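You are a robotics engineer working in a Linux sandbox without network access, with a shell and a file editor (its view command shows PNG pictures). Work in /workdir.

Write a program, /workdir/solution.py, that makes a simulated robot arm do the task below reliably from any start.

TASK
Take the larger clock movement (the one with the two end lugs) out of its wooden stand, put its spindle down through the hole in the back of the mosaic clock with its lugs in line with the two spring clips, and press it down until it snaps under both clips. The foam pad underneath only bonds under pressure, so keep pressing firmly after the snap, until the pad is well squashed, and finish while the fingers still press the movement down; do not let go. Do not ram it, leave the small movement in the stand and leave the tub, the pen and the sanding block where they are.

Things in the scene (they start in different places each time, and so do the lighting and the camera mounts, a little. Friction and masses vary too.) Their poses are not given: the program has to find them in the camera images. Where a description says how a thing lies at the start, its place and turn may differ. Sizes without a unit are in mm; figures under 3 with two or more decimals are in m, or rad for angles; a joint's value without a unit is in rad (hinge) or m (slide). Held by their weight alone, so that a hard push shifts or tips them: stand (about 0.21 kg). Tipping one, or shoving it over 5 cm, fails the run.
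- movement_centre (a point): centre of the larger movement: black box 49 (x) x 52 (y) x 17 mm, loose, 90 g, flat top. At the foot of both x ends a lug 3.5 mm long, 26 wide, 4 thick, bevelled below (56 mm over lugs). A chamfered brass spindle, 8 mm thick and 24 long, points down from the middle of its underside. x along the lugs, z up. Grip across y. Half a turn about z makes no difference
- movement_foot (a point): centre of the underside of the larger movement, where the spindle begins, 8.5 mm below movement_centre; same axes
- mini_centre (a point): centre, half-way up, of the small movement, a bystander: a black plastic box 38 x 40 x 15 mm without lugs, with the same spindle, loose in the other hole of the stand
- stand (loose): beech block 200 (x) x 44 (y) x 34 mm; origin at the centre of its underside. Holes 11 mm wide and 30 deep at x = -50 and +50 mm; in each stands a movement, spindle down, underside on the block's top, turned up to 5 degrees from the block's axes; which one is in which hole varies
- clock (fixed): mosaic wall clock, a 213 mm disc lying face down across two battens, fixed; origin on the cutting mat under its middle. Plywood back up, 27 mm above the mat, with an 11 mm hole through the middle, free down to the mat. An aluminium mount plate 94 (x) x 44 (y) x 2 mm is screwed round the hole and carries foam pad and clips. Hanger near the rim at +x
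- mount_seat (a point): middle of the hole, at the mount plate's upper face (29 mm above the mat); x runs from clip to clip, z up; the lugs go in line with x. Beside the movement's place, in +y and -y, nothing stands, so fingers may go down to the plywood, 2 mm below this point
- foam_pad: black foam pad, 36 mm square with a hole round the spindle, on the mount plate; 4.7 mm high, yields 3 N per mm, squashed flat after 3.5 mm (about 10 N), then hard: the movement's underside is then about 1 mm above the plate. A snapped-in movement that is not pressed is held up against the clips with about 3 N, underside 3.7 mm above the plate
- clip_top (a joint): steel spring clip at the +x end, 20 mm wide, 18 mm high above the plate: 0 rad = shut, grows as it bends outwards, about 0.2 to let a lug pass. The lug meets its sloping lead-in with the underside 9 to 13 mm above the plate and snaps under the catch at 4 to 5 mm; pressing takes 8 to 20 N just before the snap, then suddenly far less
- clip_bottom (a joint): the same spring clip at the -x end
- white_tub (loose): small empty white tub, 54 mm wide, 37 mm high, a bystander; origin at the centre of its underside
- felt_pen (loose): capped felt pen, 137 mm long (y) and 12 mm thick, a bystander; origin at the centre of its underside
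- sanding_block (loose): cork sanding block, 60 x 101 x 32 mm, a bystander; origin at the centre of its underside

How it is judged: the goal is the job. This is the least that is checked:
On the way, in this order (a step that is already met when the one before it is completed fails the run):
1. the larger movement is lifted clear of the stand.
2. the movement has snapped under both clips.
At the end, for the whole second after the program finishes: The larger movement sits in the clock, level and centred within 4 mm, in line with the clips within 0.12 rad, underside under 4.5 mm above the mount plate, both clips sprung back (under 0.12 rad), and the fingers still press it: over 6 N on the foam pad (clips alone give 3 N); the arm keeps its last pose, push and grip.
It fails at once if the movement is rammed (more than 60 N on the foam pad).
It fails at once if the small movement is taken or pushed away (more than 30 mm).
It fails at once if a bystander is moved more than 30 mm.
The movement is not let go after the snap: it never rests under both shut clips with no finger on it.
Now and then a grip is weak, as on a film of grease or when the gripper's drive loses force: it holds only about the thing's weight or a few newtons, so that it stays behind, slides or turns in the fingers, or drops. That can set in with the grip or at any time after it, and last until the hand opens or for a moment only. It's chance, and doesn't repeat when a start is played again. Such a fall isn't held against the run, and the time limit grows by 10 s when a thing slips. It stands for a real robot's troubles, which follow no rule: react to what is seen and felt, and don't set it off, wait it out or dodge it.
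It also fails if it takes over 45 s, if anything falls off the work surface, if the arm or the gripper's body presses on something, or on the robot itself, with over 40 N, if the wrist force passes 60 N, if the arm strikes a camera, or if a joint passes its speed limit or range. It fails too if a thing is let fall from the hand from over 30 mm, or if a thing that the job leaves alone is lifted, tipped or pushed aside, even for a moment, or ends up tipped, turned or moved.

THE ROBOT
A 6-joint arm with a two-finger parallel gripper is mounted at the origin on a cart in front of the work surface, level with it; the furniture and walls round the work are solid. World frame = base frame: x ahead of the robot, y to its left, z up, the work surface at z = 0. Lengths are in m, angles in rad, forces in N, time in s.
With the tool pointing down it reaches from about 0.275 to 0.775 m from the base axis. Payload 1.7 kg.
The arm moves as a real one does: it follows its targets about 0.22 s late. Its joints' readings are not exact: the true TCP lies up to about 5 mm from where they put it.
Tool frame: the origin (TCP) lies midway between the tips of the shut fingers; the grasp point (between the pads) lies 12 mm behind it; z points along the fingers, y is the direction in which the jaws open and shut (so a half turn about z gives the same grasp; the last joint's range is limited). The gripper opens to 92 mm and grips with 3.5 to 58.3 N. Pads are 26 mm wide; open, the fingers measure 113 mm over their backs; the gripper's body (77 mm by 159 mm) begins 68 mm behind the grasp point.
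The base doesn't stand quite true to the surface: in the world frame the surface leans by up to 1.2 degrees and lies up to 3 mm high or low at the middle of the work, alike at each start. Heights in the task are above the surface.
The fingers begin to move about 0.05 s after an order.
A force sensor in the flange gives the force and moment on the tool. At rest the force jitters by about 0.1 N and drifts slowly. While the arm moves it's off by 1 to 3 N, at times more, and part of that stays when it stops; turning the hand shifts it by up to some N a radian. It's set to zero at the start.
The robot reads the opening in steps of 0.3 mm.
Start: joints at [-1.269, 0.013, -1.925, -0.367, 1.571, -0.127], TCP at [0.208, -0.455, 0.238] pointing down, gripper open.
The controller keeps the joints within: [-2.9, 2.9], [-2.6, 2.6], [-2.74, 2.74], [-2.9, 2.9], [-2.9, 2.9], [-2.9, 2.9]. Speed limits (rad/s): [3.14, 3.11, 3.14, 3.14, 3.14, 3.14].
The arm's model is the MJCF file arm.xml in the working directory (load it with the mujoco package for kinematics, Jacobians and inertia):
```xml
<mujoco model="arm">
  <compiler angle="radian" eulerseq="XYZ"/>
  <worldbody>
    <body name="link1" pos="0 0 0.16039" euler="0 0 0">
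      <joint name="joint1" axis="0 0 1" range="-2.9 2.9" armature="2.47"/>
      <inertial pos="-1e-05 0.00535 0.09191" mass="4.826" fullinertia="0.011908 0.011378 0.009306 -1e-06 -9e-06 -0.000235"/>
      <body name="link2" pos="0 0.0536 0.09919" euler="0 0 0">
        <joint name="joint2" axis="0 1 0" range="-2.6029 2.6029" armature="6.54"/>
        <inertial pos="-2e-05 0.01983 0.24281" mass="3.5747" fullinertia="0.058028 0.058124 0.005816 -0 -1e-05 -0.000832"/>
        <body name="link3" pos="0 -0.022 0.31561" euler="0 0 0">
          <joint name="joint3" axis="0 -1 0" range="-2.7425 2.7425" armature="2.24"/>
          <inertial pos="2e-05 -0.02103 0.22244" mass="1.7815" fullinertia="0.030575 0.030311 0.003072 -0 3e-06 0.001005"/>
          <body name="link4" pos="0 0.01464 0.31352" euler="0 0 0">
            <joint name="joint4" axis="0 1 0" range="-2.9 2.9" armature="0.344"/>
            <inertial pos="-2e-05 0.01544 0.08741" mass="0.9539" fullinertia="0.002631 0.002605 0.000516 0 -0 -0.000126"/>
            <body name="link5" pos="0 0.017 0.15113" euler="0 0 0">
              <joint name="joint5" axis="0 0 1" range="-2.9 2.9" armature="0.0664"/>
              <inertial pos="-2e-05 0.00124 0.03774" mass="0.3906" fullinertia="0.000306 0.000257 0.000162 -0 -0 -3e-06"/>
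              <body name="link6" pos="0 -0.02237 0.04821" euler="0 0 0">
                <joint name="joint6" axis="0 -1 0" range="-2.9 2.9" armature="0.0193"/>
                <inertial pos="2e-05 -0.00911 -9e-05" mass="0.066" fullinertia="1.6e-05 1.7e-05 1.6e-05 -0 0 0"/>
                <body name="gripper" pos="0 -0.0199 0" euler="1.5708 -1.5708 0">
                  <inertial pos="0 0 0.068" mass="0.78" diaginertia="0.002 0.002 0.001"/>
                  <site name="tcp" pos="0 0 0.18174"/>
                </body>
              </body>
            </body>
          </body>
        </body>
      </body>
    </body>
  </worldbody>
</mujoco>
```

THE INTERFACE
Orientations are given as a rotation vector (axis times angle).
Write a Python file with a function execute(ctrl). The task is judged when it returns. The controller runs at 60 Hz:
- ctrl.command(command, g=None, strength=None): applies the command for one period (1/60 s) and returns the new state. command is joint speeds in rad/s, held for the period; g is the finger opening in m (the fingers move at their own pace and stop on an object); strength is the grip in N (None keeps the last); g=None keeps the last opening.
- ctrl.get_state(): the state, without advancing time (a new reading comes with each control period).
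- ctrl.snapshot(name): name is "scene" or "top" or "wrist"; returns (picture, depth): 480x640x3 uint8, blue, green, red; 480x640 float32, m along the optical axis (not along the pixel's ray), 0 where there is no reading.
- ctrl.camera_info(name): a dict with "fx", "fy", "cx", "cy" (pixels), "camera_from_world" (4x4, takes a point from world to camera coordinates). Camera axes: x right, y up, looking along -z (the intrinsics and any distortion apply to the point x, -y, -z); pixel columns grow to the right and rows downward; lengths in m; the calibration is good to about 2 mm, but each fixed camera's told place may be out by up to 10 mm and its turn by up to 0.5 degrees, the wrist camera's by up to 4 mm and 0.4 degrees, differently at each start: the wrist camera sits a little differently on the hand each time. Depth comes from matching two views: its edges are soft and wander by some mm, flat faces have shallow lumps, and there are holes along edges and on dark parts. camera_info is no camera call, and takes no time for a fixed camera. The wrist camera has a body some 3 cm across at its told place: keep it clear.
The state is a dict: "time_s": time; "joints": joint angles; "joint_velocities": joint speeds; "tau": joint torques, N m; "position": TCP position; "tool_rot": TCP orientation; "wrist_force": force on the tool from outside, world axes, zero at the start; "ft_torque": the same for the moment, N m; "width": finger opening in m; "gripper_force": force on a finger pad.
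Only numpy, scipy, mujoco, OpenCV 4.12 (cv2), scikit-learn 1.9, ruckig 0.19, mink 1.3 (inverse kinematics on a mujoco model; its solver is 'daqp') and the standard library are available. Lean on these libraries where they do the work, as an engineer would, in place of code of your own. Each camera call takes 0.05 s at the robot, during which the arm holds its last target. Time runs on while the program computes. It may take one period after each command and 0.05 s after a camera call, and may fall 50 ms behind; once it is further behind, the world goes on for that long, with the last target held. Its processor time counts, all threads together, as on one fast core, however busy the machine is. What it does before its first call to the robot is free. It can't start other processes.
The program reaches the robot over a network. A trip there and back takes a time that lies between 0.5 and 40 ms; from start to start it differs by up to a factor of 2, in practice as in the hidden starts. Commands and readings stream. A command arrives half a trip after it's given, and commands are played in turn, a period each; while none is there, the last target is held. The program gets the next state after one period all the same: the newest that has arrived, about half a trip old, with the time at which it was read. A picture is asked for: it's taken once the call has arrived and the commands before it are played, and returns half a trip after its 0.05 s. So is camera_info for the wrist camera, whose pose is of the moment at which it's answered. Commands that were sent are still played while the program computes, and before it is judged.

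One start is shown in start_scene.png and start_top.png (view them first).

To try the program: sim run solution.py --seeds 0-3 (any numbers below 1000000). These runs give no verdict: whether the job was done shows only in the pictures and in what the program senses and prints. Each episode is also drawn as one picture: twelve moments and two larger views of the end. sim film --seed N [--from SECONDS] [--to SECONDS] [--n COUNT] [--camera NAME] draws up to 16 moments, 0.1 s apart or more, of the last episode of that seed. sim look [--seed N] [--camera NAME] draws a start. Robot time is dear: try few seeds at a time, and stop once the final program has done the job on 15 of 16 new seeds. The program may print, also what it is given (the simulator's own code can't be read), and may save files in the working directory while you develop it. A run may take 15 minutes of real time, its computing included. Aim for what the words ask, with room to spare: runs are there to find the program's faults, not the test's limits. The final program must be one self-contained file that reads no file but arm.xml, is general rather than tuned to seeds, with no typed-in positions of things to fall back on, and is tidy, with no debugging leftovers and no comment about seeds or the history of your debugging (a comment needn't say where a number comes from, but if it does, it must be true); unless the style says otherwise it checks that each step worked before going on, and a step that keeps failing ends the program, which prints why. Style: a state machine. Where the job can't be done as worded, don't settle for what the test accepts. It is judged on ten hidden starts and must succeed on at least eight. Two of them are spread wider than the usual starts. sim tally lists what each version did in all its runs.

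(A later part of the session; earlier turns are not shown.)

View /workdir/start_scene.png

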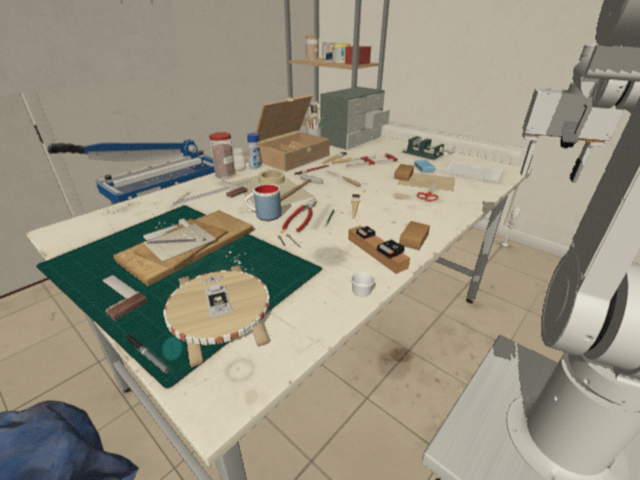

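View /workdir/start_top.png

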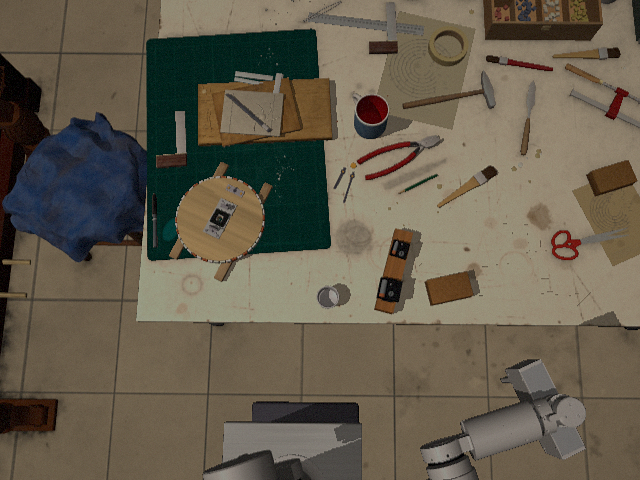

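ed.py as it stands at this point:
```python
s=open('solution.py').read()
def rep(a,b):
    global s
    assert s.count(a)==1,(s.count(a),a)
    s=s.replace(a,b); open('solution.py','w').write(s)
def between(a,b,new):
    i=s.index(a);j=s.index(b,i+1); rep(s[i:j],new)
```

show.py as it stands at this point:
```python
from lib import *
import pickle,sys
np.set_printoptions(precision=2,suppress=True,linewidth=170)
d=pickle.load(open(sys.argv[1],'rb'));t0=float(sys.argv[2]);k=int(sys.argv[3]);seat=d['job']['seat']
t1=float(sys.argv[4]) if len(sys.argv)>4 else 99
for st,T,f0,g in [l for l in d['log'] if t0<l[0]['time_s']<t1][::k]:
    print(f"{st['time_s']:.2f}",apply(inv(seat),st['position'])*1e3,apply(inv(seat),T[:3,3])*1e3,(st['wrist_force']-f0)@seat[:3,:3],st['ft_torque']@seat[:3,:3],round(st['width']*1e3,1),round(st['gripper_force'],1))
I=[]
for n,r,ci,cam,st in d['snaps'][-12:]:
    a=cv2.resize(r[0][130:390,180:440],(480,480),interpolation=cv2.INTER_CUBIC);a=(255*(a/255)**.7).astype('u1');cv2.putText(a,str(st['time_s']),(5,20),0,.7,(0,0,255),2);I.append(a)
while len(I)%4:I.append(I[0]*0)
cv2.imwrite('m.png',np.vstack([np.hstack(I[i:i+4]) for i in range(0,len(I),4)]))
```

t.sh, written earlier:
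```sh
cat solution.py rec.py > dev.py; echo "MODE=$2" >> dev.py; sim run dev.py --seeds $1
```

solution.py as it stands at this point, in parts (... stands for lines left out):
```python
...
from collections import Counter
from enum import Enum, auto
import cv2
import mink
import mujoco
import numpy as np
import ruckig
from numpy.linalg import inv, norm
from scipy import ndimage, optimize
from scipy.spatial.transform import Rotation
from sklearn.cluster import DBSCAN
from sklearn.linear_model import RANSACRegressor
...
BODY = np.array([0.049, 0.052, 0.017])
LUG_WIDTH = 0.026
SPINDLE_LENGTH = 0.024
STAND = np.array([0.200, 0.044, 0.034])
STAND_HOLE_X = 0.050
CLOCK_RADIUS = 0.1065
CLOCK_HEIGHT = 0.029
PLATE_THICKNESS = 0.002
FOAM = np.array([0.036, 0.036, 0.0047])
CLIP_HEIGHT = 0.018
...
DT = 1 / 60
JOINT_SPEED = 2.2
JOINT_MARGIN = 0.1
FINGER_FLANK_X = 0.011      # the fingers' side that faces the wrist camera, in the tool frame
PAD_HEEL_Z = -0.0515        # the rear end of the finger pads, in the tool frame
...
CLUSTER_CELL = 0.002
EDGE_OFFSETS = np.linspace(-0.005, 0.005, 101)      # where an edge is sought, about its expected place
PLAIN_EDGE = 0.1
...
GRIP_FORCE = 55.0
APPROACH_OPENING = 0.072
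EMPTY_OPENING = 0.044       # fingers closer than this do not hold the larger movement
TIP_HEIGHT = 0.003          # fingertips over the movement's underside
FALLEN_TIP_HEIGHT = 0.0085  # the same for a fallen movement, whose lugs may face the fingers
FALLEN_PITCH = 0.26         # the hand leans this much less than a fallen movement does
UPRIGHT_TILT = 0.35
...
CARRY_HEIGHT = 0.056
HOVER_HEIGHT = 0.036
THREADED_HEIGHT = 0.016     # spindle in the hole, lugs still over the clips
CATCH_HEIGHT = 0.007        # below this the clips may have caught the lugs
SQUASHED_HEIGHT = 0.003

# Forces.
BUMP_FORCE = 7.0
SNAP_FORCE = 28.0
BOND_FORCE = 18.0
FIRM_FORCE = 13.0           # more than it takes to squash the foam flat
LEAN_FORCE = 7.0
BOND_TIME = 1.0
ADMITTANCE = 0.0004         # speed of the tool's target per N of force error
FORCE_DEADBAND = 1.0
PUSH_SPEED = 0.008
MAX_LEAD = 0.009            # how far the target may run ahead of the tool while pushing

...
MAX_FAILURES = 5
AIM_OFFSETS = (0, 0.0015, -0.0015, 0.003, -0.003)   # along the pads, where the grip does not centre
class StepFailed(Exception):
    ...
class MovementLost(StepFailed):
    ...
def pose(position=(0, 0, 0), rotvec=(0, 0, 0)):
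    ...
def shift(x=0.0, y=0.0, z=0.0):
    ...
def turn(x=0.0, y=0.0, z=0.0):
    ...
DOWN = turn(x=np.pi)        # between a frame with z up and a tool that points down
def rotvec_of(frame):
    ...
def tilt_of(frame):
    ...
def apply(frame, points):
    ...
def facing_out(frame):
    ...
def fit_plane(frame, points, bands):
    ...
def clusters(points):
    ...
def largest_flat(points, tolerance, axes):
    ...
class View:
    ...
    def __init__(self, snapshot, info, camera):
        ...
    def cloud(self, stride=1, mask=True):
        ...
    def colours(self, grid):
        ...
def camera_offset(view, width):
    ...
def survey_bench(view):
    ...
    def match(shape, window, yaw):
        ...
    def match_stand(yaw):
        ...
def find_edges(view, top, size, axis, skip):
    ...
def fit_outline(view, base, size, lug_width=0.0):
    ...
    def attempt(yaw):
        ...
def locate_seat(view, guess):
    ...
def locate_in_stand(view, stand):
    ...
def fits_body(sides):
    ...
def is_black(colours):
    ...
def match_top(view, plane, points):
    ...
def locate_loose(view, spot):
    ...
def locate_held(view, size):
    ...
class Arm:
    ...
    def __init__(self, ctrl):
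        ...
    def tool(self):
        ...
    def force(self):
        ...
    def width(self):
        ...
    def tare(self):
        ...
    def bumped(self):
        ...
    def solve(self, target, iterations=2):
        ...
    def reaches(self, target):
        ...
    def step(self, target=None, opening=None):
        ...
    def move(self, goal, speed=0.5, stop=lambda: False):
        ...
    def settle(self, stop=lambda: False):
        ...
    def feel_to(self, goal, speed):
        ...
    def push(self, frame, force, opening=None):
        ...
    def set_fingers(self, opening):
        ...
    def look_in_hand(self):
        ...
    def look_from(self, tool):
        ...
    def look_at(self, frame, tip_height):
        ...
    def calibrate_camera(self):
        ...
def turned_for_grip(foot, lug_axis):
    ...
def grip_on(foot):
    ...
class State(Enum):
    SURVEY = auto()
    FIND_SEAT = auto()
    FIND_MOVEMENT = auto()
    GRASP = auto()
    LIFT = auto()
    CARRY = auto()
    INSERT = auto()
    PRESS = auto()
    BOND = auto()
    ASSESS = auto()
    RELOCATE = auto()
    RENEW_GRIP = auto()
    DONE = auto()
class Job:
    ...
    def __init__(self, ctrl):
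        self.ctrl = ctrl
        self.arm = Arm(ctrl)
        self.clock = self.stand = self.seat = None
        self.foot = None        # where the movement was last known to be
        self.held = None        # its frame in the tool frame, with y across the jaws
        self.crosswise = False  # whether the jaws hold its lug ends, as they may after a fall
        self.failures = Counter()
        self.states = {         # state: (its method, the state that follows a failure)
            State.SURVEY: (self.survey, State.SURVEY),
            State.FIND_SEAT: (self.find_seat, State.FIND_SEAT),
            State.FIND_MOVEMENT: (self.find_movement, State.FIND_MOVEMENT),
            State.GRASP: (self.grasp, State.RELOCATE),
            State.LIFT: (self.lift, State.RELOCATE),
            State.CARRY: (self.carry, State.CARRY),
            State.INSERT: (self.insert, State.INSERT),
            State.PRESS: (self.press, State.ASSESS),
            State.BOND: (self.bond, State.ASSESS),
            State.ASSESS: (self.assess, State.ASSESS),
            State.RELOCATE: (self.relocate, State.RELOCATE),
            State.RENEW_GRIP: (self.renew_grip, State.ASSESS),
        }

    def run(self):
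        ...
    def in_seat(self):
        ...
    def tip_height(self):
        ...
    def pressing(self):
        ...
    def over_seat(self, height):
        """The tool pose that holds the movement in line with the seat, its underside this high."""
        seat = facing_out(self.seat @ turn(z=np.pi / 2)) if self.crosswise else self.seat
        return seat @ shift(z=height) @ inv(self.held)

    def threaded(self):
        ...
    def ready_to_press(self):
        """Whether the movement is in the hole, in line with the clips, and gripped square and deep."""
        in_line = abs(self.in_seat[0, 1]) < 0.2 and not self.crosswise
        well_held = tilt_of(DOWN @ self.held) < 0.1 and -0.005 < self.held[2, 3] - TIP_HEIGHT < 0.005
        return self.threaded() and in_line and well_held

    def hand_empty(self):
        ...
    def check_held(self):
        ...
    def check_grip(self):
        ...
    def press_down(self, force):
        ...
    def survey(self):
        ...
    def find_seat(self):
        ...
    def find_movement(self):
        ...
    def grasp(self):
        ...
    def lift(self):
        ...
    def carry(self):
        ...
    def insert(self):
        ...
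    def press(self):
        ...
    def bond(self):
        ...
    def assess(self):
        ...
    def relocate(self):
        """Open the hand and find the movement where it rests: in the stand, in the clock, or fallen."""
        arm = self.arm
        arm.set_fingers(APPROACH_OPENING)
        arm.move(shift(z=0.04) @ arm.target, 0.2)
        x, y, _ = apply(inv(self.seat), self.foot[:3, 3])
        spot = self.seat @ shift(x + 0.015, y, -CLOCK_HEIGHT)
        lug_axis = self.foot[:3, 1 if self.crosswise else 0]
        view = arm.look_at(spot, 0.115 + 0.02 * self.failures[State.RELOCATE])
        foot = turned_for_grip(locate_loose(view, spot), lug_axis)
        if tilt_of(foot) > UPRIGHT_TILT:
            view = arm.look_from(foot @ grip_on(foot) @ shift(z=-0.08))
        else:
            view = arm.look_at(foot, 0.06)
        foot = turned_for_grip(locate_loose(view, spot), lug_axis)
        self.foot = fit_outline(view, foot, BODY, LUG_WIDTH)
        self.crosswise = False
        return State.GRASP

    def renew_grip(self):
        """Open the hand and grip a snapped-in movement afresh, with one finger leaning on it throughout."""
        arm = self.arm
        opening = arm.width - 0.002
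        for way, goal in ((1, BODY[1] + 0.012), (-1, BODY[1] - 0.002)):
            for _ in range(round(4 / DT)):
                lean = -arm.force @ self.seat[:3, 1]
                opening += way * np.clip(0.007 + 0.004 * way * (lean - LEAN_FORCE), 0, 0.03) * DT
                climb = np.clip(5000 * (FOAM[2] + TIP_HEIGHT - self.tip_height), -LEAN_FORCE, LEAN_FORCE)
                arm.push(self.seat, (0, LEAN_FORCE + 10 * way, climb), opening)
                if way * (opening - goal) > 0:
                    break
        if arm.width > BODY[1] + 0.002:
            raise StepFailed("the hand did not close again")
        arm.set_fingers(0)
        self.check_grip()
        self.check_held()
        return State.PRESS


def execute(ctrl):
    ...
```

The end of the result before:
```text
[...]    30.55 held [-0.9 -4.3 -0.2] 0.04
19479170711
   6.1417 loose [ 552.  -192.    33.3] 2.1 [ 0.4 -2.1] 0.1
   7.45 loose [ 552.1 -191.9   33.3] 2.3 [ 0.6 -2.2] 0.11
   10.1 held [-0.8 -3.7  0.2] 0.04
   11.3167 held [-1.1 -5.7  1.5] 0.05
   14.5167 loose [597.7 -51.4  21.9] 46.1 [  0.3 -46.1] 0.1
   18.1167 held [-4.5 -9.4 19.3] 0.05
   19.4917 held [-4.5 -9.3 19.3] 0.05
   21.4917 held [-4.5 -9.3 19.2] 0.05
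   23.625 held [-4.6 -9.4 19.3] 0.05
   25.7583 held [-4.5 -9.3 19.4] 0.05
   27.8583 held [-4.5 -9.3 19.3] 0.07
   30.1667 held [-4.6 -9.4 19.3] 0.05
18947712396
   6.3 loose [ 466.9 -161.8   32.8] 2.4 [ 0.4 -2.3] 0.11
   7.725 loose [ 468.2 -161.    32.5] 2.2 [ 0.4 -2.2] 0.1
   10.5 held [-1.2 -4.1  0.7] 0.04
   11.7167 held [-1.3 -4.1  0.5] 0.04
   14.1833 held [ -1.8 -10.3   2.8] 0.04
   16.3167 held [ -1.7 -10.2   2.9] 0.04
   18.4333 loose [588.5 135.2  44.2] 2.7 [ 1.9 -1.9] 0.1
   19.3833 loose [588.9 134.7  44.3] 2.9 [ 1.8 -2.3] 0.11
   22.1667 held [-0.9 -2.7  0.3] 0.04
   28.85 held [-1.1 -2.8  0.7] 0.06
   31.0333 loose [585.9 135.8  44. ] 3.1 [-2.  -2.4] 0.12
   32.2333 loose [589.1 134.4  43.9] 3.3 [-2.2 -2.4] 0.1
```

```bash
cd /workdir; python3 - <<'E'
from ed import *
rep("-0.005 < self.held[2, 3] - TIP_HEIGHT < 0.005","0 < self.held[2, 3] < BODY[2] / 2")
rep('''        foot = turned_for_grip(locate_loose(view, spot), lug_axis)
        self.foot = fit''','''        foot = turned_for_grip(locate_loose(view, spot), lug_axis)
        on_bench = inv(spot) @ foot
        if tilt_of(on_bench) < 0.09:    # as good as level, for all that the small top face can tell
            foot = spot @ pose(on_bench[:3, 3], (0, 0, np.arctan2(on_bench[1, 0], on_bench[0, 0])))
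        self.foot = fit''')
between("                climb =","                if way * (opening",'''                x, _, z = np.clip(5000 * (home - apply(inv(self.seat), arm.state["position"])), -10, 10)
                arm.push(self.seat, (x, LEAN_FORCE + 10 * way, z), opening)
''')
rep('''        opening = arm.width - 0.002
''','''        home = np.array([0, 0, FOAM[2] + TIP_HEIGHT])
        opening = arm.width - 0.002
        # The arm slides sideways and back, drawn to `home` in x and z; the quicker fingers keep the lean even.
''')
rep("LEAN_FORCE = 7.0","LEAN_FORCE = 5.5")
E
wc -l solution.py; bash t.sh 10-11 "('drop','carry',.7)"; bash t.sh 12 "('weak','bond',.2)"
```

```text
795 solution.py
seed 10: ran (43.38 s, 1.82 s of it while the program computed)
  peaks (forces smoothed over 0.04 s; joint_speed as a share of its limit): {'wrist_N': 18.02, 'joint_speed': 0.66}
  printed:
      10.2 grasp held [-0.8 -3.6  0.3] in_seat [  21.8 -332.7    1.5   -0.1    0.4   32.3] F [-0.5 -0.1  1. ] w 51.5
      11.5 lift held [-0.9 -3.7  0.4] in_seat [  21.1 -332.2   54.6   -0.1    0.7   32.3] F [ 0.2 -0.2 -2. ] w 51.5
    inject 12.1667
      12.4 carry held [-0.9 -3.7  0.4] in_seat [  14.7 -190.2   60.3   -0.    -0.1   18.3] F [-0.5 -0.5  0.1] w 43.4
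    12.4 s: CARRY failed: the movement has slipped out of the fingers
      16.8 relocate foot [590.7 -56.7  24.4 -31.7  40.1  71.6] F [ 2.6 -0.5  0.9] w 72.1
      19.7 grasp held [-1.6 -9.  15. ] in_seat [  12.4 -191.6   -9.7  -39.8   36.3   90.2] F [-0.3 -0.1  0.6] w 48.4
      21.1 lift held [-1.4 -8.9 14.3] in_seat [  11.9 -191.8   54.8  -39.2   36.    90.4] F [ 0.2 -0.6 -1.5] w 48.7
      23.1 carry held [-1.5 -8.9 14.6] in_seat [ 0.5  0.1 37.2 -0.2  0.1 90. ] F [0. 0. 0.] w 48.7
      25.5 insert held [-1.2 -7.  14.2] in_seat [ 0.2 -0.6 37.4  0.3 -0.3 90. ] F [ 0.2 -0.1 -0.9] w 48.7
    25.5 s: INSERT failed: the spindle did not go into the hole
      27.8 insert held [-1.2 -7.1 14. ] in_seat [ 0.8  1.8 36.8  0.1 -0.3 90. ] F [ 0.1 -0.2 -0.8] w 48.7
    27.8 s: INSERT failed: the spindle did not go into the hole
      29.9 insert held [-1.3 -7.  14.2] in_seat [ 0.5 -2.1 16.1 -0.3  0.1 89.9] F [ 1.5 -2.7  0.3] w 48.7
      33.8 relocate foot [644.5 128.   44.5   0.3  -0.7 -19.7] F [-3.1 -0.1  0.9] w 72.1
      36.8 grasp held [-1.3 -3.4  1.4] in_seat [-1.1  0.4  9.8  0.1  1.3  0.3] F [-0.2  0.2  0.7] w 51.8
      39.5 press held [-1.3 -3.4  1.4] in_seat [ 0.6  0.4  1.   0.2 -0.4 -0. ] F [-7.2 -1.3 13. ] w 51.8
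      40.7 bond held [-1.4 -3.4  1.5] in_seat [ 0.5  0.4  1.   0.3 -0.5 -0. ] F [-2.6 -0.7 17.3] w 51.8
    Done: underside 1.0 mm over the plate, pressed with 17 N.
    after [17.3 17.4 17.5 17.5 17.5 17.4 17.5]
    data/r_19751209336.pkl
seed 11: ran (48.69 s, 1.9 s of it while the program computed)
  peaks (forces smoothed over 0.04 s; joint_speed as a share of its limit): {'wrist_N': 18.16, 'joint_speed': 0.64}
  printed:
      9.9 grasp held [-1.3 -3.2  0.5] in_seat [  99.1 -268.3   -0.5    0.2    0.3   12.3] F [-0.2 -0.2  1.2] w 51.8
      11.1 lift held [-1.3 -3.2  0.3] in_seat [  98.5 -268.5   54.7    0.2    0.3   12.3] F [ 0.4 -0.3 -1.1] w 51.8
    inject 11.85
      12.1 carry held [-1.3 -3.2  0.3] in_seat [  45.1 -116.7   60.     0.3   -0.3    5.4] F [0.1 0.1 1.2] w 43.4
    12.1 s: CARRY failed: the movement has slipped out of the fingers
      16.1 relocate foot [561.9   7.8  22.2 -34.5 -37.8 -81.5] F [-2.6  2.4  0.5] w 72.1
      19.1 grasp held [  0.2  -9.1 -15.9] in_seat [  52.7 -138.5  -13.2  -24.2  -43.2  -56. ] F [-0.4  0.3  0.9] w 48.4
      20.4 lift held [  0.3  -9.  -15.7] in_seat [  52.4 -139.2   54.8  -24.2  -42.8  -56. ] F [-0.1 -0.  -1.3] w 48.4
      24.3 carry held [  3.7  -8.  -15.7] in_seat [ 0.5  3.9 37.2  0.  -0.2 90. ] F [0. 0. 0.] w 48.4
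      26.4 insert held [  2.4  -8.5 -16.3] in_seat [ 1.  -0.5 17.4  0.4 -0.7 90. ] F [4.1 2.3 1.9] w 48.4
      30.2 relocate foot [577.6 155.8  43.5  -0.1  -0.5 -26.8] F [-1.5 -4.6  1.4] w 72.1
      33.2 grasp held [-1.2 -3.   0.6] in_seat [-0.9 -0.6 10.6  0.1  0.5  0.2] F [-0.6 -0.   0.9] w 51.8
      35.9 press held [-1.2 -3.   0.6] in_seat [ 0.1  0.1 -3.4  0.  -0.  -0. ] F [0.1 0.6 0.5] w 52.1
    35.9 s: PRESS failed: the fingers slid down the movement
      36.3 assess held [-2.  12.7  1.1] in_seat [-0.9  0.  10.8  0.   0.4 -0. ] F [-0.   0.   0.2] w 52.1
      39.4 relocate foot [577.7 155.9  43.7  -0.1  -0.5 -27.1] F [-0.1 -0.1 -0. ] w 72.1
      42.4 grasp held [-1.2 -2.9  0.4] in_seat [-1.  -0.4 10.8  0.1  0.3 -0. ] F [-0.2 -0.3  0.8] w 51.8
      44.7 press held [-1.2 -2.9  0.4] in_seat [ 0.7  0.4  1.4  0.2 -0.3 -0. ] F [-8.9 -3.  13. ] w 51.8
      45.9 bond held [-1.3 -3.   0.7] in_seat [ 0.7  0.4  1.3  0.4 -0.4 -0. ] F [-3.5 -2.5 14.8] w 51.8
    Done: underside 1.3 mm over the plate, pressed with 15 N.
    after [14.8 14.1 14.1 14.1 14.  14.  14.1]
    data/r_19771316111.pkl
seed 10 drawn, picture: /workdir/pics/film_20_10.png
seed 11 drawn, picture: /workdir/pics/film_20_11.png
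2 run
seed 12: ran (36.42 s, 0.8 s of it while the program computed)
  peaks (forces smoothed over 0.04 s; joint_speed as a share of its limit): {'wrist_N': 22.35, 'joint_speed': 0.4}
  printed:
      10.4 grasp held [-1.  -3.5  0.6] in_seat [ 150.2 -439.3    2.    -0.1    0.6    3.4] F [-0.2  0.3  0.7] w 51.8
      11.6 lift held [-0.9 -3.5  0.4] in_seat [ 149.8 -438.7   54.5   -0.     0.6    3.4] F [ 0.1 -0.2 -1. ] w 51.8
      14.8 carry held [-0.9 -3.5  0.5] in_seat [ 0.7  0.3 37.1  0.1  0.  -0. ] F [0. 0. 0.] w 51.8
      16.7 insert held [-0.9 -3.5  0.6] in_seat [ 0.3  0.2 16.7  0.   0.  -0. ] F [-0.1  0.2  0. ] w 51.8
      19.9 press held [-0.9 -3.5  0.6] in_seat [ 0.2  0.3  1.3  0.1 -0.2 -0. ] F [-7.8 -1.7 12.9] w 51.8
    inject 20.0667
      21.1 bond held [-1.  -0.7  1.4] in_seat [ 0.1  0.4  1.4  0.2  0.5 -0. ] F [-0.2  1.2  8.6] w 52.1
    21.1 s: BOND failed: the pressure on the foam did not hold
      21.5 assess held [-1.   0.2  1.1] in_seat [ 0.1  0.3  2.   0.2  0.2 -0. ] F [0.1 1.4 8.4] w 52.1
      23.4 press held [-1.   0.2  1.1] in_seat [ 1.2  0.4 -0.2  0.2 -0.3 -0.1] F [-1.5 -0.3  7.7] w 52.1
    23.4 s: PRESS failed: the fingers slid down the movement
      23.9 assess held [-1.9  3.   1.9] in_seat [ 0.3  0.4  2.2  0.2  0.4 -0.1] F [-1.1 -0.2  7.8] w 52.1
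      29.9 renew_grip held [-0.7 -2.2  0.9] in_seat [ 1.1  2.1  9.1 -0.  -0.1  0.1] F [-2.3  1.1 -8.4] w 51.8
      32.6 press held [-0.7 -2.2  0.9] in_seat [-1.4  0.1  2.3  0.3 -0.5 -0. ] F [-1.6 -0.4 13.2] w 51.8
      33.8 bond held [-0.9 -2.2  1.4] in_seat [-1.6  0.1  2.   0.5 -0.2 -0. ] F [-1.6 -0.8 21.5] w 51.8
    Done: underside 2.0 mm over the plate, pressed with 22 N.
    after [21.5 21.6 21.9 21.7 21.8 21.7 21.8]
    data/r_19826766317.pkl
seed 12 drawn, picture: /workdir/pics/film_21_12.png
1 run
```

```bash
cd /workdir; python3 show.py data/r_19826766317.pkl 23.8 11 33; sim film --seed 12 --from 26 --to 33.5 --n 12 --camera wrist;cp pics/$(ls -t pics | head -1) m1.png
```

View /workdir/m.png

```text
23.81 [ 2.21  0.34 -0.81] [-0.35 -0.   -2.69] [-1.13 -0.38  7.9 ] [-0.09  0.12 -0.01] 52.1 3.5
24.04 [ 2.2   0.35 -0.8 ] [-1.01  0.92 -1.52] [ 0.04 -1.33  7.85] [-0.23 -0.06  0.02] 52.1 3.5
24.23 [ 2.16  0.38 -0.79] [-1.62  1.86 -0.31] [ 2.4  -2.88  6.96] [-0.56 -0.52  0.04] 52.1 3.5
24.41 [ 1.42  0.68 -0.92] [-2.03  2.73  0.89] [ 2.79 -2.29  6.84] [-0.49 -0.55 -0.03] 52.1 3.5
24.59 [ 0.42  1.36 -0.35] [-2.12  3.63  2.  ] [ 5.17 -2.85  4.37] [-0.53 -0.95 -0.03] 52.1 3.5
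24.77 [-0.25  1.28  0.22] [-1.8   4.47  2.92] [ 6.27 -3.92  2.77] [-0.81 -1.22 -0.03] 52.1 3.5
24.96 [-0.71  1.25  0.22] [-1.22  5.23  3.79] [ 6.14 -4.94  2.53] [-1.01 -1.15 -0.01] 52.4 3.5
25.14 [-0.68  1.39  0.32] [-0.62  5.87  4.64] [ 4.07 -6.93  2.5 ] [-1.36 -0.82 -0.02] 52.4 3.5
25.32 [-0.7   1.87  0.5 ] [-0.15  6.42  5.45] [ 3.54 -6.2   0.75] [-1.13 -0.65 -0.02] 53.4 3.0
25.51 [-0.82  2.72  0.83] [0.31 7.09 6.1 ] [ 3.41 -4.15 -1.55] [-0.67 -0.68  0.03] 54.9 1.9
25.69 [-0.85  3.12  0.96] [0.79 7.83 6.61] [ 2.67 -4.48 -3.19] [-0.8  -0.54 -0.01] 55.8 2.4
25.88 [-0.75  3.59  1.22] [1.19 8.54 7.02] [ 1.57 -5.54 -4.12] [-0.89 -0.34 -0.03] 56.5 2.7
26.06 [-0.66  4.23  1.61] [1.47 9.22 7.35] [ 0.57 -4.77 -4.16] [-0.81 -0.2  -0.04] 57.4 2.5
26.24 [-0.46  4.9   2.08] [1.66 9.89 7.68] [ 0.17 -6.03 -4.31] [-0.93  0.   -0.07] 58.3 2.8
26.43 [-0.38  5.67  2.54] [ 1.75 10.52  8.01] [-0.26 -5.76 -4.68] [-0.88  0.1  -0.09] 59.9 2.7
26.61 [-0.29  6.49  3.03] [ 1.78 11.17  8.34] [-0.4  -5.47 -3.85] [-0.83  0.1  -0.08] 61.5 2.6
26.79 [-0.27  7.19  3.41] [ 1.78 11.82  8.7 ] [-0.41 -5.63 -4.55] [-0.8   0.09 -0.08] 62.7 2.5
26.98 [-0.19  7.8   3.81] [ 1.78 11.88  9.04] [-0.23 -6.44 -4.81] [-0.95  0.01 -0.07] 64.0 2.9
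27.16 [-0.2   7.68  3.72] [ 1.79 11.06  9.4 ] [ 0.38 -9.27 -3.14] [-1.66 -0.11 -0.05] 63.3 4.5
27.34 [-0.17  7.66  3.76] [ 1.82 10.13  9.82] [ 0.65 -9.25 -2.98] [-1.68 -0.11 -0.06] 63.3 4.6
27.52 [-0.23  7.69  3.99] [ 1.85  9.2  10.2 ] [ 0.57 -7.57 -5.63] [-1.27 -0.14 -0.04] 63.3 3.6
27.71 [-0.43  7.66  4.76] [ 1.93  8.44 10.47] [ 0.15 -6.07 -4.83] [-0.91 -0.09 -0.03] 63.3 2.7
27.89 [-0.73  7.37  5.05] [ 2.14  7.71 10.74] [ 2.44 -7.29 -5.76] [-1.2  -0.57  0.02] 62.4 3.4
28.07 [-0.95  7.27  5.4 ] [ 2.56  6.93 11.  ] [ 0.9  -5.85 -4.62] [-0.96 -0.18 -0.05] 62.1 2.8
28.26 [-0.88  6.87  5.74] [ 2.86  6.26 11.34] [-0.14 -5.24 -4.2 ] [-0.84  0.06 -0.05] 61.5 2.5
28.44 [-0.8   6.24  5.86] [ 3.06  5.61 11.65] [-1.06 -5.52 -4.14] [-0.89  0.22 -0.1 ] 60.2 2.6
28.62 [-0.6   5.62  6.17] [ 3.15  4.95 11.87] [-1.22 -5.45 -4.49] [-0.89  0.29 -0.11] 59.0 2.6
28.81 [-0.55  4.94  6.34] [ 3.2   4.31 12.02] [-1.55 -5.22 -4.43] [-0.9   0.28 -0.11] 57.4 2.6
28.99 [-0.53  4.24  6.41] [ 3.24  3.66 12.11] [-1.56 -5.59 -4.77] [-0.9   0.27 -0.1 ] 56.2 2.6
29.18 [-0.57  3.53  6.45] [ 3.29  3.03 12.18] [-0.98 -5.51 -4.11] [-0.93  0.21 -0.08] 54.6 2.7
29.36 [-0.56  2.8   6.45] [ 3.36  2.38 12.24] [-0.65 -5.07 -4.23] [-0.93  0.17 -0.05] 53.0 2.6
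29.54 [-0.6   2.32  6.5 ] [ 3.45  1.77 12.29] [ 1.11 -2.43 -9.83] [-0.35 -0.25 -0.09] 52.1 26.3
29.73 [-0.76  2.16  7.4 ] [ 3.49  1.69 12.27] [ -6.49   0.17 -17.85] [0.25 0.74 0.01] 51.8 54.5
30.02 [ 1.93  2.09 11.92] [ 2.66  1.19 11.99] [-15.54  -8.25  -2.34] [-1.74  3.3  -0.04] 51.8 54.9
30.21 [ 1.74  1.9  12.38] [ 0.66 -0.   11.32] [-8.84 -2.96 -1.63] [-0.67  1.82 -0.  ] 51.8 54.8
30.39 [ 1.7   1.67 13.66] [ 0.66 -0.   11.32] [-6.4  -2.08 -1.92] [-0.35  1.34 -0.03] 51.8 54.8
30.57 [ 1.67  1.62 13.84] [ 0.42 -0.03 10.38] [-5.82 -1.33 -1.64] [-0.3   1.21 -0.  ] 51.8 54.8
30.76 [ 1.67  1.6  13.82] [ 0.05 -0.07  8.92] [-6.16 -1.72 -1.53] [-0.38  1.3  -0.02] 51.8 54.8
30.94 [ 1.69  1.62 13.89] [-0.35 -0.13  7.45] [-7.28 -2.41 -2.29] [-0.5   1.42 -0.02] 51.8 54.8
31.12 [ 1.72  1.61 13.8 ] [-0.81 -0.25  5.98] [-10.25  -4.63   2.69] [-1.03  2.05 -0.05] 51.8 54.9
31.31 [ 1.68  1.72 13.13] [-1.51 -0.49  4.52] [-10.79  -4.04   4.63] [-0.89  2.31 -0.02] 51.8 54.9
31.49 [ 1.63  1.64 12.22] [-2.21 -0.7   3.42] [-9.83 -3.96  5.7 ] [-0.77  2.07 -0.03] 51.8 54.9
31.68 [ 1.54  1.61 11.67] [-2.83 -0.88  2.78] [-8.28 -2.82  5.43] [-0.57  1.73 -0.02] 51.8 54.9
31.86 [ 1.46  1.56 11.51] [-3.32 -1.    2.54] [-6.69 -1.88  5.18] [-0.32  1.4  -0.01] 51.8 54.9
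32.04 [ 1.37  1.51 11.45] [-3.68 -1.02  2.51] [-3.9  -0.21  4.2 ] [0.04 0.87 0.  ] 51.8 54.9
32.23 [0.01 0.61 8.31] [-3.77 -1.02  1.34] [ 1.09 -0.47  2.44] [ 0.16 -0.18 -0.  ] 51.8 54.8
32.41 [-0.89  0.03  5.27] [-3.73 -1.   -0.12] [1.68 1.31 8.73] [ 0.49 -0.25 -0.01] 51.8 54.8
32.59 [-0.75  0.13  4.48] [-3.71 -1.   -0.73] [-2.33 -1.91 15.23] [-0.15  0.72  0.06] 51.8 54.9
32.77 [-0.66  0.19  4.36] [-3.95 -1.15 -0.8 ] [-7.85 -5.77 20.41] [-0.8   1.62  0.09] 51.8 54.9
32.96 [-0.63  0.24  4.38] [-4.45 -1.52 -0.7 ] [-7.76 -5.7  20.63] [-0.84  1.65  0.1 ] 51.8 54.9
picture: /workdir/pics/part_2_12.png
```

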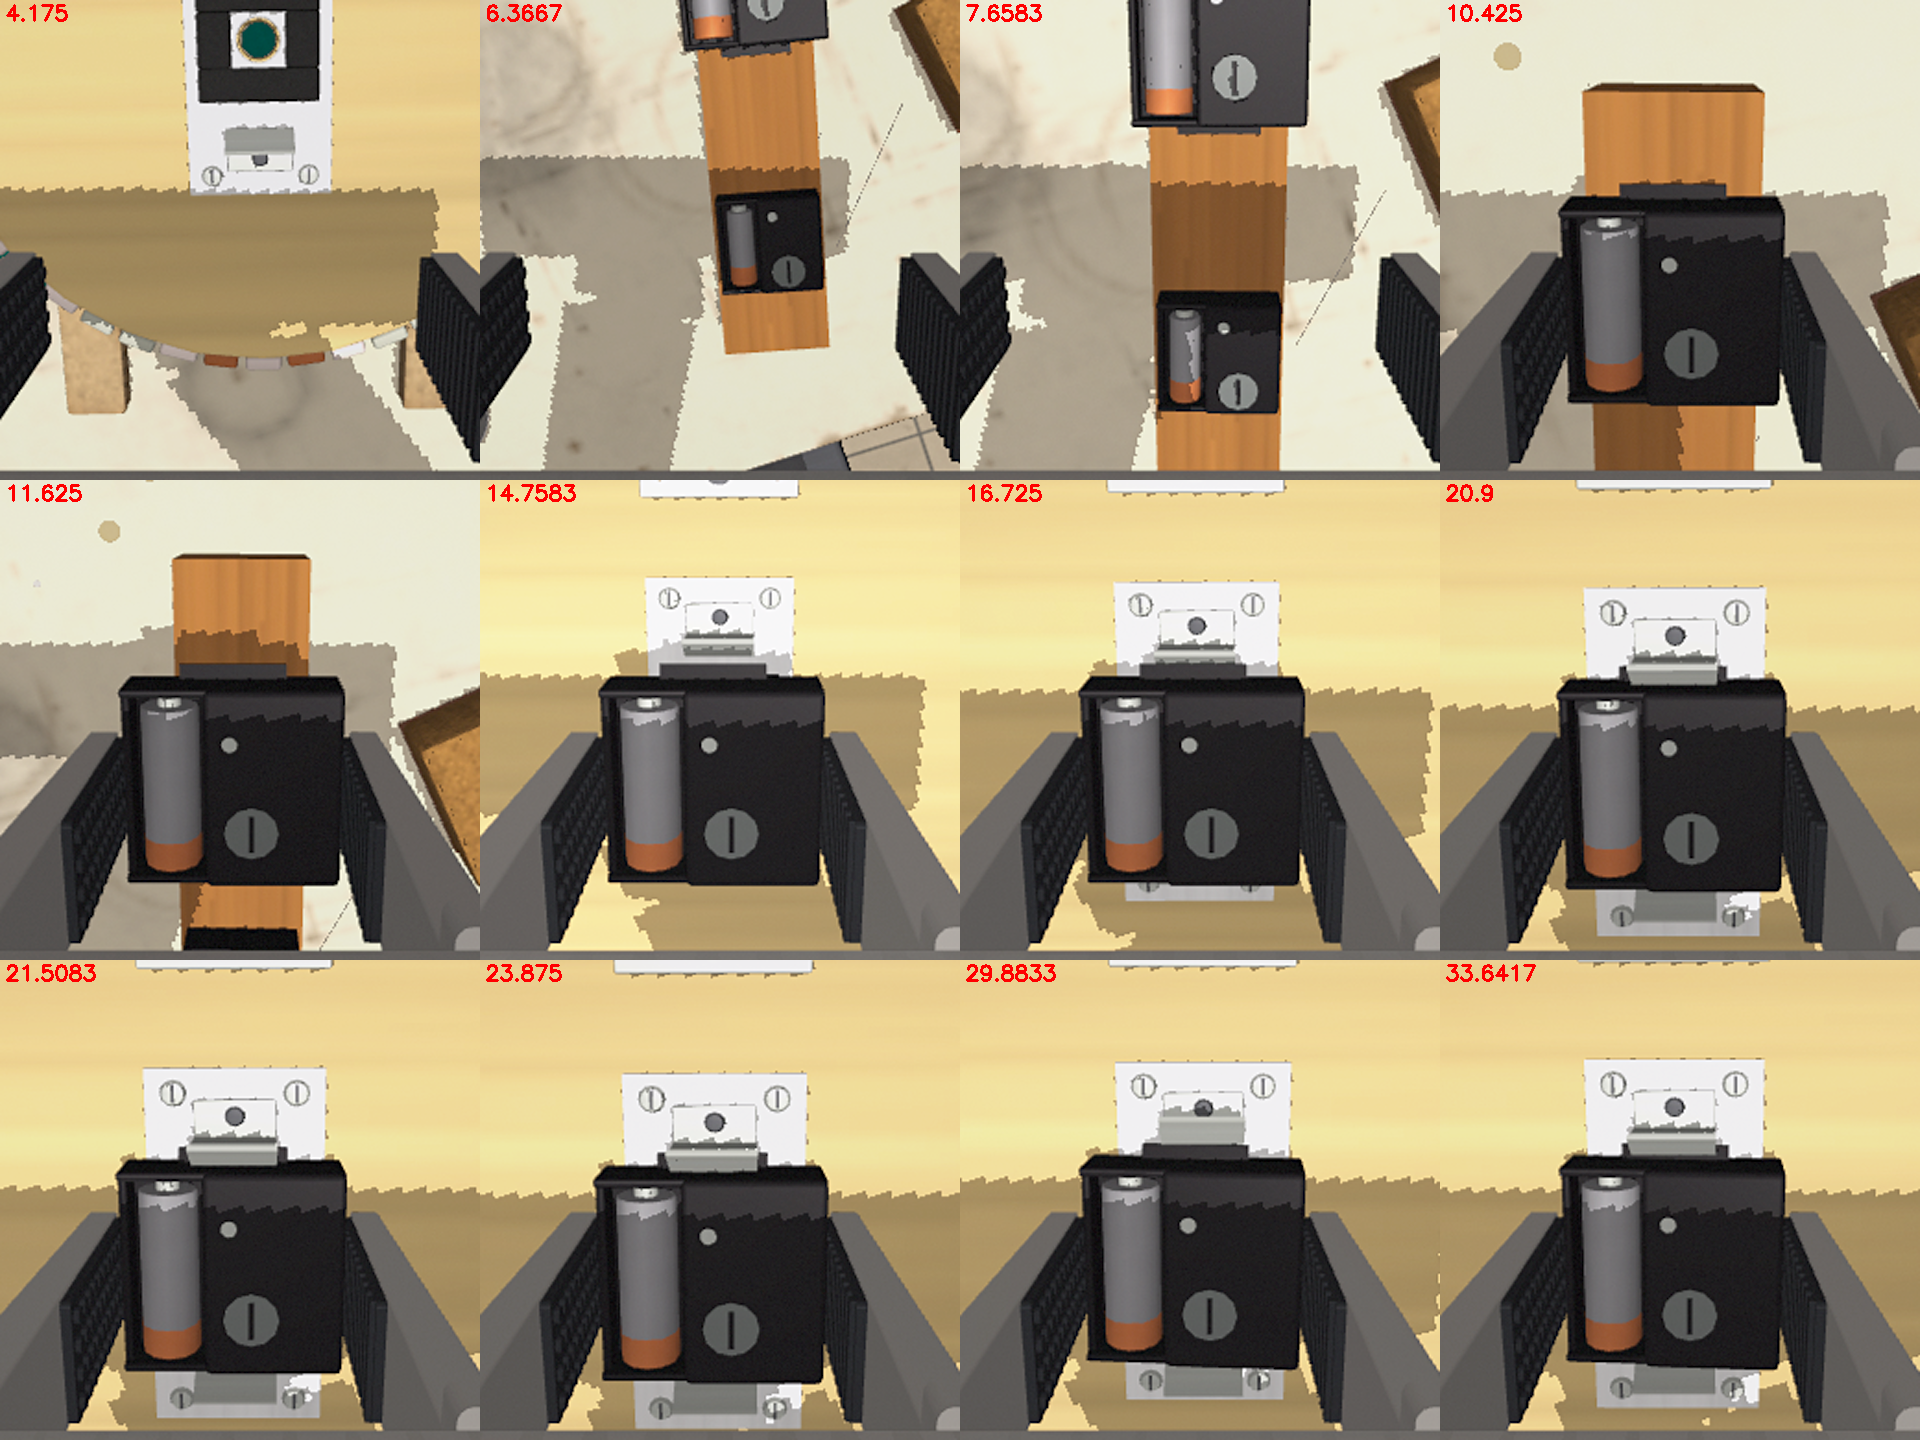

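```bash
cd /workdir; python3 - <<'E'
from ed import *
between("        home = np.array","        if arm.width > BODY",'''        home = np.array([0, 0, FOAM[2] + TIP_HEIGHT])
        opening = arm.width - 0.002
        # The arm slides sideways and back while the quicker fingers keep the lean even. It climbs on
        # the way out only, so that no pull is left to lift the lugs out of the clips when it grips again.
        for way, goal in ((1, BODY[1] + 0.014), (-1, BODY[1] - 0.002)):
            for _ in range(round(4.5 / DT)):
                lean = -arm.force @ self.seat[:3, 1]
                opening += way * np.clip(0.007 + 0.004 * way * (lean - LEAN_FORCE), 0, 0.03) * DT
                pull = np.clip(5000 * (home - apply(inv(self.seat), arm.state["position"])), -15, 15)
                climbing = way > 0 and arm.width > BODY[1] + 0.001
                arm.push(self.seat, (pull[0], LEAN_FORCE + 10 * way, pull[2] if climbing else 0), opening)
                if way * (opening - goal) > 0:
                    break
''')
rep("BOND_FORCE = 18.0","BOND_FORCE = 20.0")
rep("State.LIFT: (self.lift, State.RELOCATE)","State.LIFT: (self.lift, State.LIFT)")
rep('''        seat = facing_out(self.seat @ turn(z=np.pi / 2)) if self.crosswise else self.seat
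''','''        seat = self.seat
        if self.crosswise:
            heading = self.foot[:2, 0] + seat[:2, 3] / norm(seat[:2, 3])
            seat = seat @ turn(z=np.copysign(np.pi / 2, heading @ seat[:2, 1]))
''')
E
bash t.sh 13 "('weak','bond',.2)"; bash t.sh 14-17 None
```

```text
seed 13: ran (45.73 s, 1.1 s of it while the program computed)
  peaks (forces smoothed over 0.04 s; joint_speed as a share of its limit): {'wrist_N': 22.08, 'joint_speed': 0.38}
  printed:
      10.4 grasp held [-1.  -4.   0.2] in_seat [   7.6 -363.9   -1.1   -0.1    0.3   -3.6] F [-0.4  0.2  0.9] w 51.5
      11.6 lift held [-1.  -4.   0.6] in_seat [   7.  -363.7   54.6   -0.     0.8   -3.6] F [-0.2 -0.2 -1.5] w 51.5
      14.3 carry held [-0.9 -4.   0.4] in_seat [ 1.1  0.4 37.9  0.1 -0.4 -0. ] F [0. 0. 0.] w 51.5
      16.3 insert held [-0.8 -4.   0.2] in_seat [ 0.8  0.8 17.2  0.1 -0.3  0. ] F [-0.4  0.   0. ] w 51.5
      19.9 press held [-0.8 -4.   0.2] in_seat [ 1.1  0.6  0.9  0.2 -0.4 -0. ] F [-8.2 -0.8 13. ] w 51.5
    inject 20.075
      20.6 bond held [-0.8 -4.   0.2] in_seat [-1.7 -0.6 -4.4  0.  -0.  -0. ] F [0.8 1.9 1.2] w 52.1
    20.6 s: BOND failed: the fingers slid down the movement
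      21.0 assess held [1.4 5.1 0.7] in_seat [ 0.3 -0.7  3.5  0.   0.5 -0. ] F [0.1 0.8 1.1] w 52.1
      27.5 renew_grip held [0.6 1.1 0.1] in_seat [-0.   0.7  4.1 -0.   0.3  0.2] F [  1.    4.6 -12.6] w 51.8
      33.1 press held [0.6 1.1 0.1] in_seat [ 1.   0.5  3.   0.5 -1.1 -0.3] F [-1.1  1.4  6. ] w 51.8
    33.1 s: PRESS failed: the movement does not go down past the clips
      33.5 assess held [0.6 1.2 0.6] in_seat [ 1.   0.5  3.1  0.5 -0.6 -0.3] F [-1.3  1.4  6. ] w 51.8
      40.2 renew_grip held [-0.1 -1.7  0.9] in_seat [-0.8  2.3  3.5  0.1  0.5 -0. ] F [ 2.6 -2.6  2.2] w 51.8
      41.9 press held [-0.1 -1.7  0.9] in_seat [ 1.2  0.6  1.4  0.1 -0.4  0. ] F [-8.  -0.2 12.9] w 51.8
      43.1 bond held [-0.2 -1.7  1.2] in_seat [ 1.1  0.6  1.3  0.3 -0.5 -0. ] F [-4.7  1.5 22. ] w 51.8
    Done: underside 1.3 mm over the plate, pressed with 22 N.
    after [21.6 18.8 18.6 18.5 18.5 18.4 18.4]
    data/r_19959915976.pkl
seed 13 drawn, picture: /workdir/pics/film_22_13.png
1 run
seed 14: ran (22.67 s, 0.71 s of it while the program computed)
  peaks (forces smoothed over 0.04 s; joint_speed as a share of its limit): {'wrist_N': 21.56, 'joint_speed': 0.38}
  printed:
      10.4 grasp held [-0.9 -3.5  0.4] in_seat [-172.9 -225.1    1.9    0.5    0.1  -16. ] F [-0.2 -0.1  1.3] w 51.8
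      11.6 lift held [-0.9 -3.5  0.5] in_seat [-173.2 -224.3   54.7    0.6    0.3  -16. ] F [ 0.3 -0.4 -1.1] w 51.8
      14.0 carry held [-0.9 -3.5  0.5] in_seat [ 1.1 -0.3 37.8 -0.  -0.2 -0. ] F [0. 0. 0.] w 51.8
      15.9 insert held [-0.9 -3.5  0.4] in_seat [ 0.4 -0.1 16.7 -0.  -0.2  0. ] F [-0.2 -0.   0.2] w 51.8
      19.0 press held [-0.9 -3.5  0.4] in_seat [ 1.1 -0.1  1.6 -0.1 -0.3  0. ] F [-9.6 -1.1 13.1] w 51.8
      20.1 bond held [-0.9 -3.5  1. ] in_seat [ 1.  -0.1  1.5 -0.2 -0.1  0. ] F [-4.3 -0.1 21.3] w 51.8
    Done: underside 1.5 mm over the plate, pressed with 21 N.
    after [21.5 21.8 22.1 22.  22.2 22.1 22.1]
    data/r_20000673091.pkl
seed 15: ran (23.87 s, 0.58 s of it while the program computed)
  peaks (forces smoothed over 0.04 s; joint_speed as a share of its limit): {'wrist_N': 23.09, 'joint_speed': 0.4}
  printed:
      10.6 grasp held [-0.5 -3.3  0.5] in_seat [ 125.6 -428.8    2.1   -0.2    0.6   23.1] F [-0.3  0.3  0.8] w 51.8
      11.8 lift held [-0.4 -3.3  0.3] in_seat [ 125.  -428.3   54.6   -0.2    0.5   23.1] F [ 0.2 -0.3 -1.8] w 51.8
      15.0 carry held [-0.4 -3.3  0.6] in_seat [ 0.4  0.3 36.9  0.1  0.2  0. ] F [0. 0. 0.] w 51.8
      17.0 insert held [-0.4 -3.4  0.4] in_seat [ 0.3  0.2 16.6  0.  -0.2 -0. ] F [ 0.  -0.1  0.1] w 51.8
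      20.2 press held [-0.4 -3.4  0.4] in_seat [ 0.9  1.1  1.3  0.2 -0.3  0. ] F [-8.8 -1.1 13.1] w 51.8
      21.3 bond held [-0.4 -3.3  0.5] in_seat [ 0.8  1.1  1.3  0.5 -0.6  0. ] F [-5.  -1.  23.2] w 51.8
    Done: underside 1.3 mm over the plate, pressed with 23 N.
    after [23.3 21.4 21.  21.1 21.  21.1 21.1]
    data/r_20006136782.pkl
seed 16: ran (22.89 s, 0.72 s of it while the program computed)
  peaks (forces smoothed over 0.04 s; joint_speed as a share of its limit): {'wrist_N': 17.85, 'joint_speed': 0.4}
  printed:
      10.3 grasp held [-0.6 -2.9  0.3] in_seat [  67.  -415.2   -0.    -0.1    0.3   24.7] F [-0.2 -0.   0.6] w 51.8
      11.5 lift held [-0.5 -2.8  0.6] in_seat [  66.5 -414.8   54.6   -0.1    0.7   24.7] F [ 0.4  0.3 -2.1] w 51.8
      14.4 carry held [-0.4 -2.8  0.2] in_seat [ 0.8  0.1 37.3  0.  -0.5 -0. ] F [0. 0. 0.] w 51.8
      16.4 insert held [-0.7 -6.5  2. ] in_seat [ 0.   0.5 13.1  0.   1.8  0. ] F [-0.2  0.1  0.4] w 51.5
      19.1 press held [-0.7 -6.5  2. ] in_seat [ 0.9  0.3  1.5  0.1 -0.2 -0. ] F [-7.8 -0.9 12.9] w 51.5
      20.3 bond held [-0.8 -6.4  2.7] in_seat [ 1.   0.3  1.5  0.2  0.1 -0. ] F [-5.8 -1.9 17.7] w 51.5
    Done: underside 1.5 mm over the plate, pressed with 18 N.
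    after [17.7 17.7 17.5 17.5 17.5 17.3 17.3]
    data/r_20004382791.pkl
seed 17: ran (35.09 s, 1.06 s of it while the program computed)
  peaks (forces smoothed over 0.04 s; joint_speed as a share of its limit): {'wrist_N': 20.78, 'joint_speed': 0.37}
  printed:
      10.2 grasp held [-1.  -3.2  0.4] in_seat [  -5.3 -401.4   -0.5   -0.1    0.5   13.1] F [-0.5  0.2  1.2] w 51.8
      11.4 lift held [-0.8 -3.5  0.1] in_seat [  -5.5 -400.9   54.3    0.     0.2   13.1] F [ 0.1  0.2 -1.3] w 51.8
      14.3 carry held [-0.7 -3.5  0. ] in_seat [ 0.9  0.1 37.3  0.  -0.2 -0. ] F [0. 0. 0.] w 51.8
      16.2 insert held [-0.7 -3.6  0.1] in_seat [ 0.3  0.1 16.6  0.   0.   0. ] F [-0.3 -0.1  0.6] w 51.8
      19.6 press held [-0.7 -3.6  0.1] in_seat [-0.4  0.  -3.9 -0.   0.1  0. ] F [-4.5  0.1  4.1] w 51.8
    19.6 s: PRESS failed: the fingers slid down the movement
      20.0 assess held [-0.9  4.5 -0.9] in_seat [-0.4  0.   3.4  0.  -1.1  0. ] F [-3.6  0.   2. ] w 51.8
      26.5 renew_grip held [-0.6  2.1 -0. ] in_seat [-0.7  1.   4.7  0.1  0.3  0.2] F [  0.3   4.9 -13.7] w 51.8
      31.2 press held [-0.6  2.1 -0. ] in_seat [ 0.   0.9  2.1  0.1 -1.1 -0.2] F [ 2.9 -2.1 13.2] w 51.8
      32.5 bond held [-0.7  2.2  0.7] in_seat [ 0.1  0.9  2.1  0.1 -0.5 -0.2] F [-4.8 -3.2 18.3] w 51.8
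    Done: underside 2.1 mm over the plate, pressed with 18 N.
    after [18.3 18.5 18.5 18.6 18.7 18.7 18.7]
    data/r_20035928846.pkl
seed 14 drawn, picture: /workdir/pics/film_26_14.png
seed 15 drawn, picture: /workdir/pics/film_26_15.png
seed 16 drawn, picture: /workdir/pics/film_26_16.png
seed 17 drawn, picture: /workdir/pics/film_26_17.png
4 run
```

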